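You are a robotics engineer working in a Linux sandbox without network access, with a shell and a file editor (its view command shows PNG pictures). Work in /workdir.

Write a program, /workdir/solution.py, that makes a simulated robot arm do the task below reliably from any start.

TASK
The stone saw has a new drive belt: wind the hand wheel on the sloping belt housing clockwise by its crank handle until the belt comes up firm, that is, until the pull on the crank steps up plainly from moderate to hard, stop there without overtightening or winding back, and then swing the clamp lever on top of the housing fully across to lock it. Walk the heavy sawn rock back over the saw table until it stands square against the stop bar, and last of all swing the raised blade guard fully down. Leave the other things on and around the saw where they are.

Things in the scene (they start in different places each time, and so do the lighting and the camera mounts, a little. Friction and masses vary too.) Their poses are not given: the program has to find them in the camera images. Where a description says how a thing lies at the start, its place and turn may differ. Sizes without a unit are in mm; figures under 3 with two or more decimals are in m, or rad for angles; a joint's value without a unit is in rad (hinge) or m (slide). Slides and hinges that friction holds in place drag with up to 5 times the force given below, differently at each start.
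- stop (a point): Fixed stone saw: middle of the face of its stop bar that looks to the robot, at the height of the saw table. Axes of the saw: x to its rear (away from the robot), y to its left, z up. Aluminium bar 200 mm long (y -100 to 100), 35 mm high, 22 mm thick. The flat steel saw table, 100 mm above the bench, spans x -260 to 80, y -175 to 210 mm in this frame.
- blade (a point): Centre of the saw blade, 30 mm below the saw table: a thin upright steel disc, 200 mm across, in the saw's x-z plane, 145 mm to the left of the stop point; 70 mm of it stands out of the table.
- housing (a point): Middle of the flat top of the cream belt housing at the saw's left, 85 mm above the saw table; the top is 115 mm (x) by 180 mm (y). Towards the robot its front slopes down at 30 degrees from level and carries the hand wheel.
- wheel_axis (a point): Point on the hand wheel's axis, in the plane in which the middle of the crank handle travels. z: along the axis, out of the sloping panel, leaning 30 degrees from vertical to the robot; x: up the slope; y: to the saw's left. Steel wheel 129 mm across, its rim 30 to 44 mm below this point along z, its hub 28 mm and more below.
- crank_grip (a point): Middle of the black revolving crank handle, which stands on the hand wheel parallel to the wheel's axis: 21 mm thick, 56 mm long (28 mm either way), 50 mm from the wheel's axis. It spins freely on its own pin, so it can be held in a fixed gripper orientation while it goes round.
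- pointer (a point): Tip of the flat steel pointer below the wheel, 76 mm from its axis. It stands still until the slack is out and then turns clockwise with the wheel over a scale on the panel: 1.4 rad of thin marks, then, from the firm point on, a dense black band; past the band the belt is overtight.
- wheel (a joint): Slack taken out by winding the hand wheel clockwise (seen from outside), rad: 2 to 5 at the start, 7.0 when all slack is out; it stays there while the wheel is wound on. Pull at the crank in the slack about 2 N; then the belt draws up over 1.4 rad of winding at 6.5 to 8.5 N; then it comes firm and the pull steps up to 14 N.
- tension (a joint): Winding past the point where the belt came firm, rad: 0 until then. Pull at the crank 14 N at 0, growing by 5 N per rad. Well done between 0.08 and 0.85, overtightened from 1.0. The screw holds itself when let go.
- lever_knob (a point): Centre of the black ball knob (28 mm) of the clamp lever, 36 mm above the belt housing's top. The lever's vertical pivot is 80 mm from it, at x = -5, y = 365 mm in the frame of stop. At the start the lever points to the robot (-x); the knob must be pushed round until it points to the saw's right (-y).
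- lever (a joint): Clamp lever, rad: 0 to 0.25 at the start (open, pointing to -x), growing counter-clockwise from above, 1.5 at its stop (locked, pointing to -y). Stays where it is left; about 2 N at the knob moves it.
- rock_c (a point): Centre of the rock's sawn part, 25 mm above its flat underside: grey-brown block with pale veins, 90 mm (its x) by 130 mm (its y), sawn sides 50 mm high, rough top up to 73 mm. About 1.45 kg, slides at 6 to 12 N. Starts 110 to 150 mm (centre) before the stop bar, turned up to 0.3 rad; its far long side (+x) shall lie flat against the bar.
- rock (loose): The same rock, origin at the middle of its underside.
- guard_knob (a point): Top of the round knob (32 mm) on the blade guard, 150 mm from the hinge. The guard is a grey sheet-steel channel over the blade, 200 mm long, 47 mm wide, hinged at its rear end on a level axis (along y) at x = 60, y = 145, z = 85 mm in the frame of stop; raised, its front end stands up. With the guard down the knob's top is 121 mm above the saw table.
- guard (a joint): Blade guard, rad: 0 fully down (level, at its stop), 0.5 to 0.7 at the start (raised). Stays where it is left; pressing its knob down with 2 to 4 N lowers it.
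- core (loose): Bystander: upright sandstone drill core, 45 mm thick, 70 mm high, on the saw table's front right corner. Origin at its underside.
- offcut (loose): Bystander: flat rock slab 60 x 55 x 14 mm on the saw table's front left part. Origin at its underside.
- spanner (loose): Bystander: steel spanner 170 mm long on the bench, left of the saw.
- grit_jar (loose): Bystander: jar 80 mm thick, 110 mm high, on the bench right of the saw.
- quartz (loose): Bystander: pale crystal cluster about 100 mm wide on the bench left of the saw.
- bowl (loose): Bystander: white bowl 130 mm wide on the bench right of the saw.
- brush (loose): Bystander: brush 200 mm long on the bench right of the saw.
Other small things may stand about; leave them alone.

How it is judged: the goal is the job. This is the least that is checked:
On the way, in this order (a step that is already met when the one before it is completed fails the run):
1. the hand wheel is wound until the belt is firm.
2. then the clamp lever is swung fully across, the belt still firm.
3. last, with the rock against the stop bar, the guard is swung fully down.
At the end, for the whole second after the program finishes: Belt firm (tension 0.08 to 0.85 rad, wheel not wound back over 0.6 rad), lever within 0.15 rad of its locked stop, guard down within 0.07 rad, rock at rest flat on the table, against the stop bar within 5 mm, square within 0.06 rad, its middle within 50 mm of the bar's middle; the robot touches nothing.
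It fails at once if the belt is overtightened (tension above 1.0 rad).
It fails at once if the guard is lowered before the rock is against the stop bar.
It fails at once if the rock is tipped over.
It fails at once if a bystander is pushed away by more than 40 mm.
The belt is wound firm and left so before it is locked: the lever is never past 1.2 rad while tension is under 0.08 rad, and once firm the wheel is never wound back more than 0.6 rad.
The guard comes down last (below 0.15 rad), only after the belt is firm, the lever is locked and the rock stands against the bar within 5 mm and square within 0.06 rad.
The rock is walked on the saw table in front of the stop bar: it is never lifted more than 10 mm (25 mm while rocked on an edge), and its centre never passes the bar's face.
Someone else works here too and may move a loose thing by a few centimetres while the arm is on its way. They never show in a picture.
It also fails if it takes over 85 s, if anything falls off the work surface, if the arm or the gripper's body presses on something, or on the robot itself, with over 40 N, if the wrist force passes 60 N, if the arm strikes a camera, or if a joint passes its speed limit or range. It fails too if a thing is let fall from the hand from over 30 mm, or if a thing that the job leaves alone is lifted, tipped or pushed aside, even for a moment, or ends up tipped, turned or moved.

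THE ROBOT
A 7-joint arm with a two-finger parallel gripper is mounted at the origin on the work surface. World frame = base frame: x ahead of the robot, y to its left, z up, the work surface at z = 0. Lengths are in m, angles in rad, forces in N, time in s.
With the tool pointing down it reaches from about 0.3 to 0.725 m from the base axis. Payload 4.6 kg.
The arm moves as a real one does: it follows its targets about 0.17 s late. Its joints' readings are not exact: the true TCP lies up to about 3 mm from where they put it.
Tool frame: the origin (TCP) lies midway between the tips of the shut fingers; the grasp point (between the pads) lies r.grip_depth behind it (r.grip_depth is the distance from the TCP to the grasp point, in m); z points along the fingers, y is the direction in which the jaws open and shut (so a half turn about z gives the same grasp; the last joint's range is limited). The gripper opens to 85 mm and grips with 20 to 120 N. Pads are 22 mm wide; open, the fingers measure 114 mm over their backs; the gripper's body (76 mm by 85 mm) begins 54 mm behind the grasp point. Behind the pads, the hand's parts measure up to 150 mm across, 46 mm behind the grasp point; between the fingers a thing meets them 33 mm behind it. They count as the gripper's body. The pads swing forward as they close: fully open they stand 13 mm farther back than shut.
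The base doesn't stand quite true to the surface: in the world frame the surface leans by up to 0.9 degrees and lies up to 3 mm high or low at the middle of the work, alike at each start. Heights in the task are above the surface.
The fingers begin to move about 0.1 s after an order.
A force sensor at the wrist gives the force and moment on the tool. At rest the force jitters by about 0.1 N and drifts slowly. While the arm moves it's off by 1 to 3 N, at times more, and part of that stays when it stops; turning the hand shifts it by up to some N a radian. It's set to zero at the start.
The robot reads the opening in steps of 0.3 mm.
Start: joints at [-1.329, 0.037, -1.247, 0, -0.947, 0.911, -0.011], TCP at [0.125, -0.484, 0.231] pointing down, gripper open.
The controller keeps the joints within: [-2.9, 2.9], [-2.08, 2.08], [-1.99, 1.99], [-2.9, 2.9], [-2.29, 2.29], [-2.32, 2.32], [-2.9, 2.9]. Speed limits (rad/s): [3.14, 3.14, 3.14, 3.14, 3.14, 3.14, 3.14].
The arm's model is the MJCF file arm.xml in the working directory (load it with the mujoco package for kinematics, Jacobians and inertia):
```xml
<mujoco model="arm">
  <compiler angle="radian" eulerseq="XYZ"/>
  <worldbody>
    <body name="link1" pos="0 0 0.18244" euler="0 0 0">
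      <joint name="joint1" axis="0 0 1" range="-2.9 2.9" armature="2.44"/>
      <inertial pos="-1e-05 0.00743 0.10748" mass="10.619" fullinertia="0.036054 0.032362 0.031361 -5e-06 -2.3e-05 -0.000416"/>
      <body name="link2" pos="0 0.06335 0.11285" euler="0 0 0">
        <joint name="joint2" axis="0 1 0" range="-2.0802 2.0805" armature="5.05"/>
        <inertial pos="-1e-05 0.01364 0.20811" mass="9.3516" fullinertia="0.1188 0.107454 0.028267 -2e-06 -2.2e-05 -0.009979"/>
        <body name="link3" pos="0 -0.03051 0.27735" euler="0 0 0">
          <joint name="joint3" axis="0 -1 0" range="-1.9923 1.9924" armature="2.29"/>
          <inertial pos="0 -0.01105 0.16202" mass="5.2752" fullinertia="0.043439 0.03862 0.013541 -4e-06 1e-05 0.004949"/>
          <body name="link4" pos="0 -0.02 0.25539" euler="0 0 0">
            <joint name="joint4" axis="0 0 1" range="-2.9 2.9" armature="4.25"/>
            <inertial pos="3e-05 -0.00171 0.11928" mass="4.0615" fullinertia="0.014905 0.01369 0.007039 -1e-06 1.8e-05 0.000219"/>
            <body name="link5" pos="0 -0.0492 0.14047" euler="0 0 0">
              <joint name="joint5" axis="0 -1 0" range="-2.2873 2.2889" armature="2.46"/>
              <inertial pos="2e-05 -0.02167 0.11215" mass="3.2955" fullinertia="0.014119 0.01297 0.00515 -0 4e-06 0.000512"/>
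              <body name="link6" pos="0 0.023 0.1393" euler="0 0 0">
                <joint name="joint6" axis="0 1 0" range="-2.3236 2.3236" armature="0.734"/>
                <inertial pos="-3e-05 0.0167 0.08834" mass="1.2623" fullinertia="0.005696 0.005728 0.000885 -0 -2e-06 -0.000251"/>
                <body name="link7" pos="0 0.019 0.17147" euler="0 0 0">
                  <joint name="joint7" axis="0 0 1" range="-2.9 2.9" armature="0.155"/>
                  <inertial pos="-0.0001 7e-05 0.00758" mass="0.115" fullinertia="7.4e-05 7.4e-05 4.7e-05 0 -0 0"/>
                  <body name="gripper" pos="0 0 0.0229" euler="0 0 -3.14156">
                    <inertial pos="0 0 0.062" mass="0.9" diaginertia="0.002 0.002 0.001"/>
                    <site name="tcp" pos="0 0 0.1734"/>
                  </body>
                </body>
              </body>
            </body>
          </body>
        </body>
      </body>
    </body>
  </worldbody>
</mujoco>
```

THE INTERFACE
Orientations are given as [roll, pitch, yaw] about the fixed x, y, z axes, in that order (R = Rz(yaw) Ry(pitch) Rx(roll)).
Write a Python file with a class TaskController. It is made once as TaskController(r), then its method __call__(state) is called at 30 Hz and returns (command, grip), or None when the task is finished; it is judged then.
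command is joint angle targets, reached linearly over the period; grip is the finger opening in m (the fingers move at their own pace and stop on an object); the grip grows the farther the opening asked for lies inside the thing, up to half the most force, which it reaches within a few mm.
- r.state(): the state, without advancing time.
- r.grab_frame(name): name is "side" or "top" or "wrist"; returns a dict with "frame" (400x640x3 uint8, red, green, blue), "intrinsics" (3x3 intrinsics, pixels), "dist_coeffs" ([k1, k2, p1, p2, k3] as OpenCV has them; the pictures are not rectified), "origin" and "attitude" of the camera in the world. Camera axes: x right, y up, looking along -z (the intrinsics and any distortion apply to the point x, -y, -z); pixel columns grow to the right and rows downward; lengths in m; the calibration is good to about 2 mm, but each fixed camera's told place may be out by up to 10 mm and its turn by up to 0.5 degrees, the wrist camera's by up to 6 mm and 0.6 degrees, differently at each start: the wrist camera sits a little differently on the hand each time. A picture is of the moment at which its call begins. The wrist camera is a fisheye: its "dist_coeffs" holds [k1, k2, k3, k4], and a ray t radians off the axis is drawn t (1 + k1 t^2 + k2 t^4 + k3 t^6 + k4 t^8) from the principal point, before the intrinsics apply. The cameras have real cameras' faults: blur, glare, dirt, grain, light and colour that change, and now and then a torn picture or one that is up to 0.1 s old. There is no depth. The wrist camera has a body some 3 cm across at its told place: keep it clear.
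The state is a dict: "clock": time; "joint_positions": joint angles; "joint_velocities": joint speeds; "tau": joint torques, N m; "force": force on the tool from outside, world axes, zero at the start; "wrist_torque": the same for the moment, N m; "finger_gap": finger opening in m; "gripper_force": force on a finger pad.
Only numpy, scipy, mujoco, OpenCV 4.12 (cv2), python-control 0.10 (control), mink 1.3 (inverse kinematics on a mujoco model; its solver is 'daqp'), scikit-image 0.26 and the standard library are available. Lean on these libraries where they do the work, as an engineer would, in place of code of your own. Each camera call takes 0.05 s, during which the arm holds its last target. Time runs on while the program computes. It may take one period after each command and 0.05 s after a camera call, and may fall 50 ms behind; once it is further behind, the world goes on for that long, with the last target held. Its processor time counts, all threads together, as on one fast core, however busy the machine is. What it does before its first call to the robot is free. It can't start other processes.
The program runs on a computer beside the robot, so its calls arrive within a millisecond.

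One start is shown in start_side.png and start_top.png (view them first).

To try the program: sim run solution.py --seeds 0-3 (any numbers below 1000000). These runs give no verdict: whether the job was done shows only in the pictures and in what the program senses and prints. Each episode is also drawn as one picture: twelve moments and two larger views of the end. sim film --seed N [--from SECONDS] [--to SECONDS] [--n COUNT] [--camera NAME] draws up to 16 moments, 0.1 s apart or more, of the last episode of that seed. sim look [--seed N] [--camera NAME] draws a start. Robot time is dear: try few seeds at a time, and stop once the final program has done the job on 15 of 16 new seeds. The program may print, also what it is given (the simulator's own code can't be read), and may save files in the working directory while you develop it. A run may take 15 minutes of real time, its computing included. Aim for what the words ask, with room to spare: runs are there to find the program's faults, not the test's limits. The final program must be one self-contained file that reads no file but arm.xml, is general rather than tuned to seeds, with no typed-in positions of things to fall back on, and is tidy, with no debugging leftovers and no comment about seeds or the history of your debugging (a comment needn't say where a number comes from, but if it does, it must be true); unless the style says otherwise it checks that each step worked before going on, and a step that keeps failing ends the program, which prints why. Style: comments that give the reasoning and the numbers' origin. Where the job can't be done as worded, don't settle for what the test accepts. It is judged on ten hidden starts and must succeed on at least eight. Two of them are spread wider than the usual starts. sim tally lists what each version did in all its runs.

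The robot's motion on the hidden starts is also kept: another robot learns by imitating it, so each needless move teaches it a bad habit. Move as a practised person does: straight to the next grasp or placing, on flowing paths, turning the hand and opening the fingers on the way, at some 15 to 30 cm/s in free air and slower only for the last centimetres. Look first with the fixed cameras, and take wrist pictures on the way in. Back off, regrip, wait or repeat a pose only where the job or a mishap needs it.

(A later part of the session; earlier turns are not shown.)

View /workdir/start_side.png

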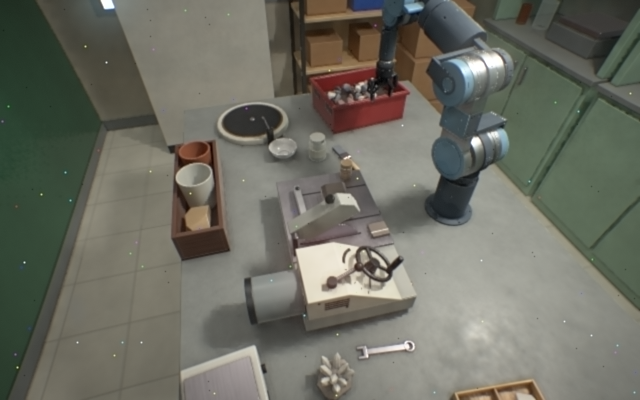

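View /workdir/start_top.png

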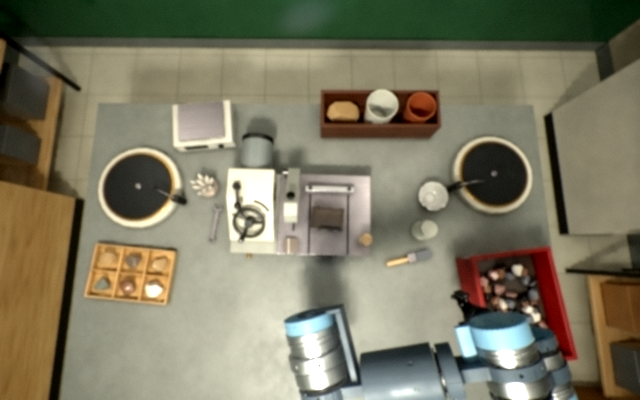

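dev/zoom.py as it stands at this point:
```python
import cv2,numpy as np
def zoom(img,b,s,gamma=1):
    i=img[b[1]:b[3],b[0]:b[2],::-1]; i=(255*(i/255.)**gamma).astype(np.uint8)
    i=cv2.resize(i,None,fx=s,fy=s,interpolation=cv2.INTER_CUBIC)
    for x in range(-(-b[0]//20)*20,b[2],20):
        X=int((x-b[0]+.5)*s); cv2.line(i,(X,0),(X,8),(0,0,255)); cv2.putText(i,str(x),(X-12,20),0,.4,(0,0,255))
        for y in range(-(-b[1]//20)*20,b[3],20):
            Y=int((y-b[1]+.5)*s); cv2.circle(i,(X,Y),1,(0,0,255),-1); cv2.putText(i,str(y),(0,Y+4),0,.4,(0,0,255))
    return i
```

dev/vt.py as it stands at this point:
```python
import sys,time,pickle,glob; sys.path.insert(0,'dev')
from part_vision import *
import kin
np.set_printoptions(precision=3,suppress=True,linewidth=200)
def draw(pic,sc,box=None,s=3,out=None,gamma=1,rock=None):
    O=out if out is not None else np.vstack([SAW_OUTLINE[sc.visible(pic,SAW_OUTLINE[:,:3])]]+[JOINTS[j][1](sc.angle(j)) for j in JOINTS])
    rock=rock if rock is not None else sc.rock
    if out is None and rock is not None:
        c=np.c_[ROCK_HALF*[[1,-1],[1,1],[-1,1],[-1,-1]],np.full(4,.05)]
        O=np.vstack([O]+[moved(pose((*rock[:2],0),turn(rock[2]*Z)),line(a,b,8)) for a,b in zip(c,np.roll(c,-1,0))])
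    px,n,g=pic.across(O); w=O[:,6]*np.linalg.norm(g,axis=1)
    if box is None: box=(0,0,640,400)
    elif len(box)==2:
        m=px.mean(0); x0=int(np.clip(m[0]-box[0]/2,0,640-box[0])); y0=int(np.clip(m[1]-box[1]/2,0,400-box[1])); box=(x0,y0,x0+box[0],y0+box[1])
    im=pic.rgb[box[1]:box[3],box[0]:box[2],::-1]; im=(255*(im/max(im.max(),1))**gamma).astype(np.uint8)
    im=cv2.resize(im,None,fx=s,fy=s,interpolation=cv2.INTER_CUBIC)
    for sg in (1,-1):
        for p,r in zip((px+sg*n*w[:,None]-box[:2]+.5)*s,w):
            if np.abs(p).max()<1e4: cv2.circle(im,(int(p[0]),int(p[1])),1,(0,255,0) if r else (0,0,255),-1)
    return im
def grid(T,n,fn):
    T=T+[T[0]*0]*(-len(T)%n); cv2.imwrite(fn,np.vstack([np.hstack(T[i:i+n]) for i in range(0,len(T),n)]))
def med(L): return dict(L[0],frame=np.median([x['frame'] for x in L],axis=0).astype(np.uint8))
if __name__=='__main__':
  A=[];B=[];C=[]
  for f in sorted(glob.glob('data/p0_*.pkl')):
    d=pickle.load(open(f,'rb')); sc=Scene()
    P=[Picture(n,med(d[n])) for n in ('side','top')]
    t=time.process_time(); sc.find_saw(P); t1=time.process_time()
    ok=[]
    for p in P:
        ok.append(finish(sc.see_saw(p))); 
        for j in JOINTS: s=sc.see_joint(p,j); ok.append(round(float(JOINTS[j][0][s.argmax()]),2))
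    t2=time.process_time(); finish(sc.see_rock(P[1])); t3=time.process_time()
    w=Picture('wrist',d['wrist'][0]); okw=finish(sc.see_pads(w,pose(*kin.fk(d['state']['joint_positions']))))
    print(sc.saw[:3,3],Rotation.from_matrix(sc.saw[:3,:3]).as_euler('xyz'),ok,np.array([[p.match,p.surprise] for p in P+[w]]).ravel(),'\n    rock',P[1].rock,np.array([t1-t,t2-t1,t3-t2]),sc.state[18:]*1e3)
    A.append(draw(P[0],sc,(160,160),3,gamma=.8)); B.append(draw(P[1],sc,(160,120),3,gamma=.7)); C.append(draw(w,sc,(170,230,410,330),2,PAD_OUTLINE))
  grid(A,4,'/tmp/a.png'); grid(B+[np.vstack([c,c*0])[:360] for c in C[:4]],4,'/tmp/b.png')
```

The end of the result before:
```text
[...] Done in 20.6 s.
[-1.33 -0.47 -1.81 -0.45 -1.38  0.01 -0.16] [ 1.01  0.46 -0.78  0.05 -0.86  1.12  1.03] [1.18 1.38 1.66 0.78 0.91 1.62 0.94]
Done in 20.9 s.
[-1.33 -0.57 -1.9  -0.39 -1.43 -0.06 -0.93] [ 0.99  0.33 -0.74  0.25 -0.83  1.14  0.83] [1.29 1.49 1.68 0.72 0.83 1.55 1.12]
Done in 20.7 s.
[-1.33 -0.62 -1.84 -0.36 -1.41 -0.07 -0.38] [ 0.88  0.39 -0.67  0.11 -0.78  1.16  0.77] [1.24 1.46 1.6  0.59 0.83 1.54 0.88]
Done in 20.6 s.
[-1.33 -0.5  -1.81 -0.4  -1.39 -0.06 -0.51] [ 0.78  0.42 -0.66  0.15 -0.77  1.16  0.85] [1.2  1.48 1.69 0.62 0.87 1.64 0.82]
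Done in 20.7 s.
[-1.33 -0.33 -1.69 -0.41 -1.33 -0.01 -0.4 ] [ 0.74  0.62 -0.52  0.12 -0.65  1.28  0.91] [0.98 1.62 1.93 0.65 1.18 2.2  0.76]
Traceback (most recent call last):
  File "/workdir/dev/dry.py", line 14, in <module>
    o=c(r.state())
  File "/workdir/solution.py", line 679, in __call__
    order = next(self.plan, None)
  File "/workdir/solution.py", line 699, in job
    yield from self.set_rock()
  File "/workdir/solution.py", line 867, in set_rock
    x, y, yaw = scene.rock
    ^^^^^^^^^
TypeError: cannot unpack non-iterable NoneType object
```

```bash
cd /workdir; cat > dev/an.py <<'E'
import sys,pickle,glob; sys.path.insert(0,'dev')
from vt import *
def plot(series,W=1800,H=230,marks=()):
    out=[]
    for title,t,Y in series:
        im=np.full((H,W,3),255,np.uint8); Y=np.array(Y).reshape(len(t),-1); lo,hi=Y.min(),Y.max()+1e-9; t=np.array(t)
        fx=lambda a:(40+(a-t[0])/(t[-1]-t[0])*(W-50)); fy=lambda a:(H-15-(a-lo)/(hi-lo)*(H-30))
        st=10**np.floor(np.log10((hi-lo)/2)); st*=2 if (hi-lo)/st>10 else 1
        for v in np.arange(np.ceil(lo/st)*st,hi,st): cv2.line(im,(40,int(fy(v))),(W,int(fy(v))),(225,)*3); cv2.putText(im,'%g'%round(v,6),(0,int(fy(v))+4),0,.4,0)
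        for v in np.arange(np.ceil(t[0]),t[-1]): cv2.line(im,(int(fx(v)),0),(int(fx(v)),H),(225,)*3); cv2.putText(im,'%g'%v,(int(fx(v)),H-2),0,.4,0)
        for v,n in marks: cv2.line(im,(int(fx(v)),0),(int(fx(v)),H),(160,)*3)
        for y,c in zip(Y.T,[(0,0,220),(0,150,0),(220,0,0),(0,0,0),(0,160,220),(200,0,200),(200,200,0)]): cv2.polylines(im,[np.c_[fx(t),fy(y)].astype(np.int32)],False,c,1,cv2.LINE_AA)
        cv2.putText(im,title,(50,14),0,.5,0); out.append(im)
    return np.vstack(out)
if __name__=='__main__':
    f=sys.argv[1] if len(sys.argv)>1 else sorted(glob.glob('data/r_*'))[-1]
    L=pickle.load(open(f,'rb')); R=L['rows']; t=np.array([r['clock'] for r in R]); saw=R[-1]['saw']; inv=np.linalg.inv(saw)
    tool=np.array([r['tool'][:3,3] for r in R]); tg=np.array([r['target'][:3,3] for r in R])
    marks=[(t[i],R[i]['phase']) for i in range(len(R)) if i==0 or R[i]['phase']!=R[i-1]['phase']]; print([(round(a,2),b) for a,b in marks])
    print('cpu max',np.sort([r['cpu'] for r in R])[-8:],'dt',np.unique(np.diff(t).round(3),return_counts=True))
    S=[('pos saw',t,place(inv,tool)*1e3),('force saw',t,np.array([r['force'] for r in R])@saw[:3,:3]),('speed',t[1:],np.c_[np.linalg.norm(np.diff(tool,axis=0),axis=1)/np.diff(t),np.linalg.norm(np.diff(tg,axis=0),axis=1)/np.diff(t)]),
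       ('qd',t,[r['joint_velocities'] for r in R]),('gap,gf',t,[(r['finger_gap']*1e3,r['gripper_force']) for r in R]),('wheel est',t,[(place(r['saw'],WHEEL[:3,3])-place(saw,WHEEL[:3,3]))*1e3 for r in R])]
    im=plot(S,marks=marks)
    if L['wlog']: im=np.vstack([im,plot([('pull',L['wlog'][0],L['wlog'][1])])]); print(L['wlog'][2:],L['wlog'][0][-1])
    cv2.imwrite('/tmp/a.png',im)
    sc=Scene(); sc.evidence=L['evidence']; T=[]
    for i,ph,v in L['pics']:
        p=Picture('wrist',L['shots'][i]); p.view=v['view']
        lag=v['own']@v['twist']/(v['twist']@v['twist']+1e-9) if 'own' in v else 0
        print(round(L['shots'][i]['t'],2),ph,np.array([v.get('match',-1),v.get('surprise',-1),lag,np.linalg.norm(v['twist'][:3])]),v.get('rock'))
        if 'survey' not in ph and ph: T.append(draw(p,sc,None,1,gamma=1.3,rock=v['rock'][1] if 'rock' in v else None))
    if T: grid(T[-18:],3,'/tmp/b.png')
E
sim run dev/logged.py --seeds 0 --film; python dev/an.py
```

View /tmp/a.png

View /tmp/b.png

```text
seed 0: ran (14.12 s, 0.08 s of it while the program computed)
  peaks (forces smoothed over 0.04 s; joint_speed as a share of its limit): {'wrist_N': 31.88, 'joint_speed': 0.52}
  printed:
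    lever True [0.00250193 0.00364786 0.00078614]
    Stopped at 12.7 s: bumped into something on the way to the rock.
    data/r_1799217860876141506.pkl
seed 0 drawn, picture: /workdir/pics/film_14_0.png
1 run
[(np.float64(0.0), 'take_crank/travel'), (np.float64(4.17), 'take_crank/hold'), (np.float64(4.53), 'wind'), (np.float64(9.0), 'wind/hold'), (np.float64(9.33), 'lock_lever/travel'), (np.float64(11.6), 'lock_lever/press'), (np.float64(12.63), 'set_rock/travel'), (np.float64(12.67), '')]
cpu max [0.019 0.019 0.019 0.021 0.021 0.024 0.031 0.771] dt (array([0.033, 0.083, 0.467]), array([351,   6,   1]))
(np.float64(7.100000000000005), np.float64(-2.5132741228718345), np.float64(0.05061155998795686), array([0.53 , 0.2  , 0.199])) 7.34845565150868
0.0  [ 1.     2.548 -0.     0.   ] None
1.73 take_crank/travel [ 0.788  2.2   -0.013  0.316] None
2.08 take_crank/travel [ 0.806  1.125 -0.015  0.347] None
2.43 take_crank/travel [ 0.755  1.686 -0.014  0.348] None
2.78 take_crank/travel [ 0.848  4.808 -0.013  0.343] None
3.13 take_crank/travel [ 0.741  4.269 -0.007  0.328] None
3.52 take_crank/travel [0.868 4.009 0.007 0.298] None
```

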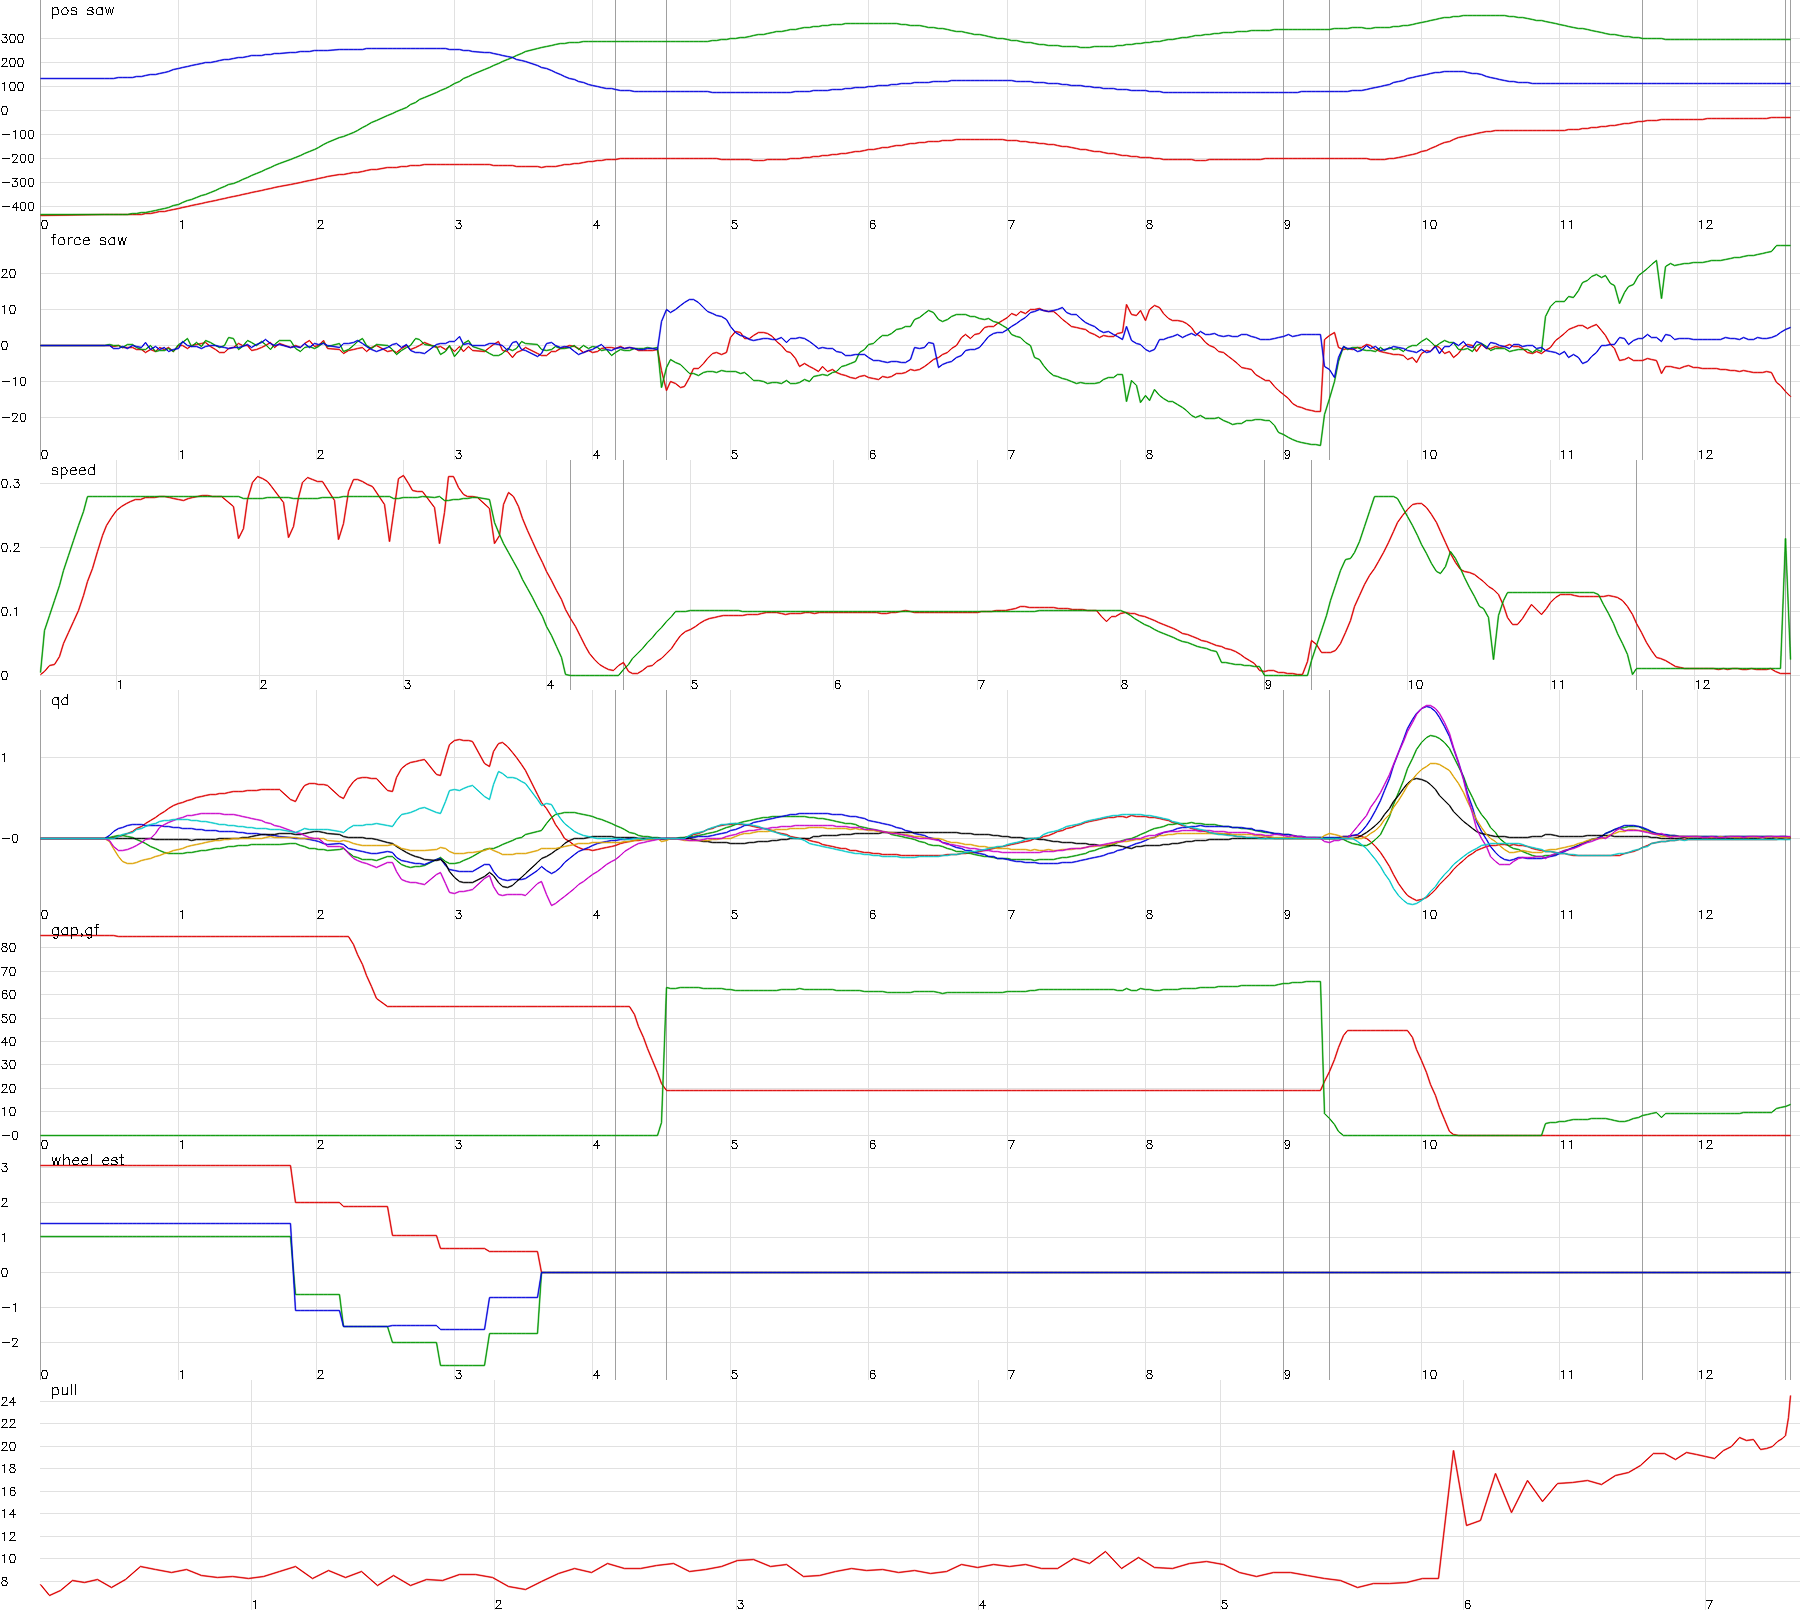

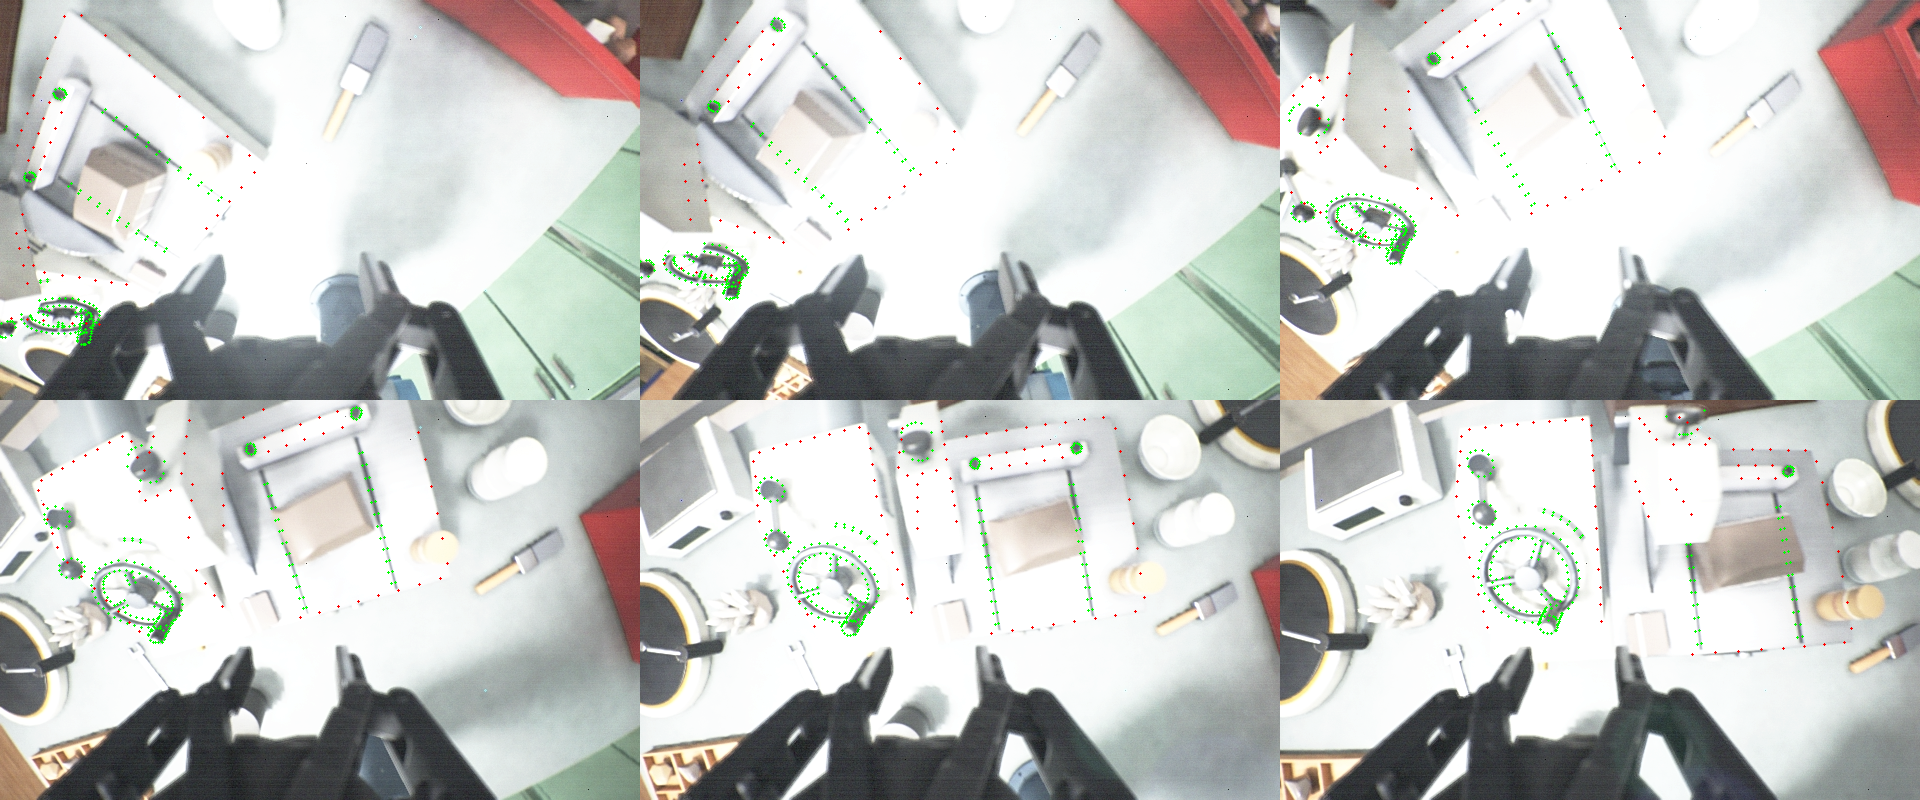

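```bash
cd /workdir; sim film --seed 0 --from 4.5 --to 9.4 --n 16 --camera wrist; python - <<'E'
import sys; sys.path.insert(0,'dev')
from an import *
from zoom import zoom
L=pickle.load(open(sorted(glob.glob('data/r_*'))[-1],'rb'))
cv2.imwrite('/tmp/a.png',np.vstack([np.hstack([zoom(L['end'][n]['frame'],b,6) for n,b in (('side',(240,210,380,310)),('top',(210,150,350,250)))])]))
E
```

View /workdir/pics/film_14_0.png

```text
picture: /workdir/pics/part_0_0.png
```

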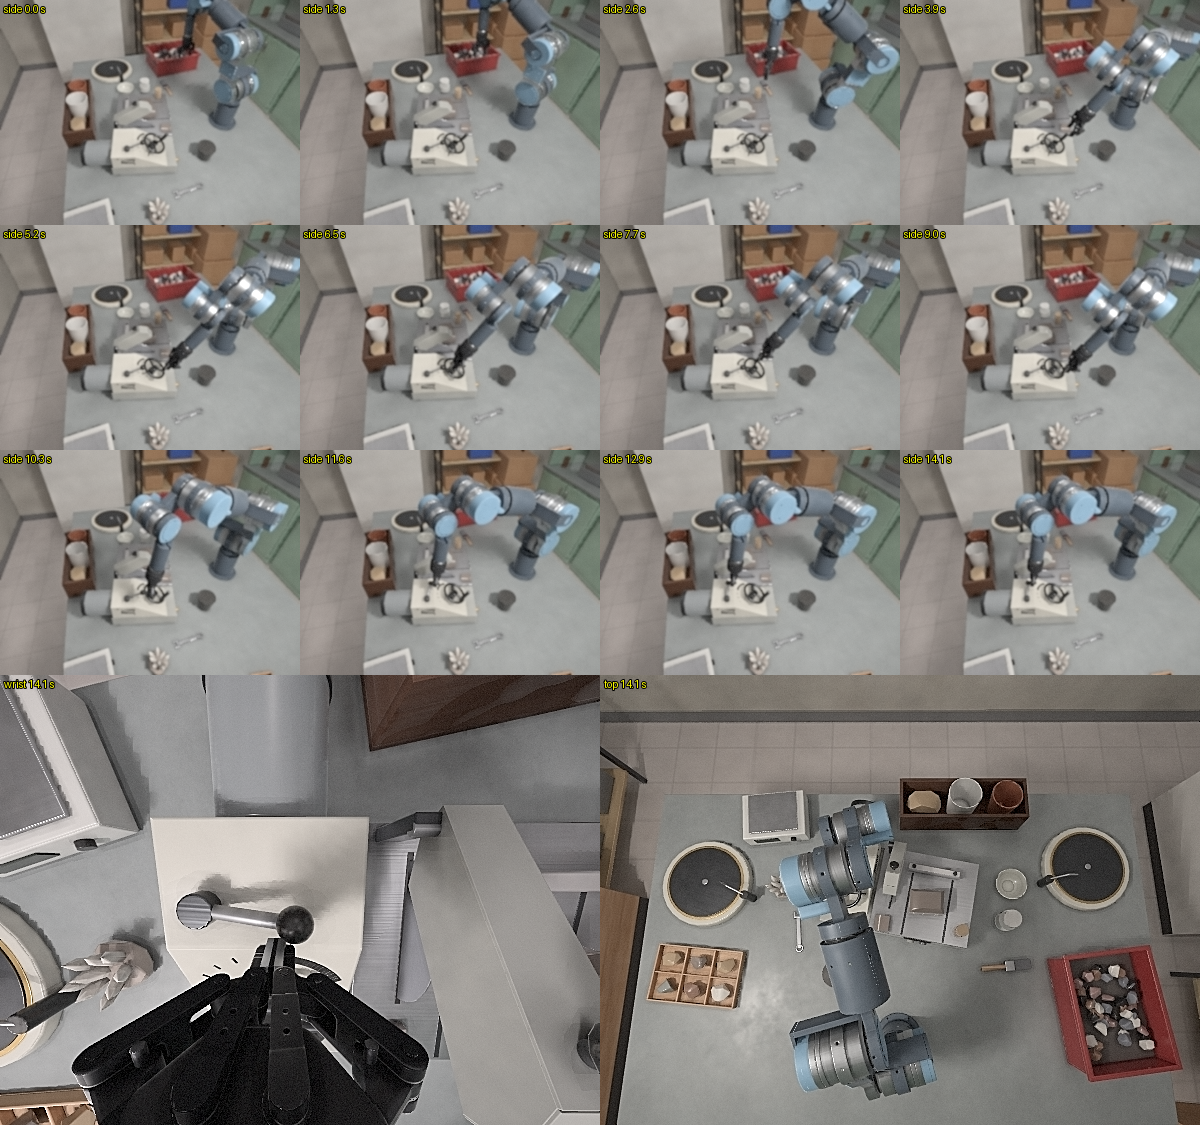

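View /workdir/pics/part_0_0.png

View /tmp/a.png

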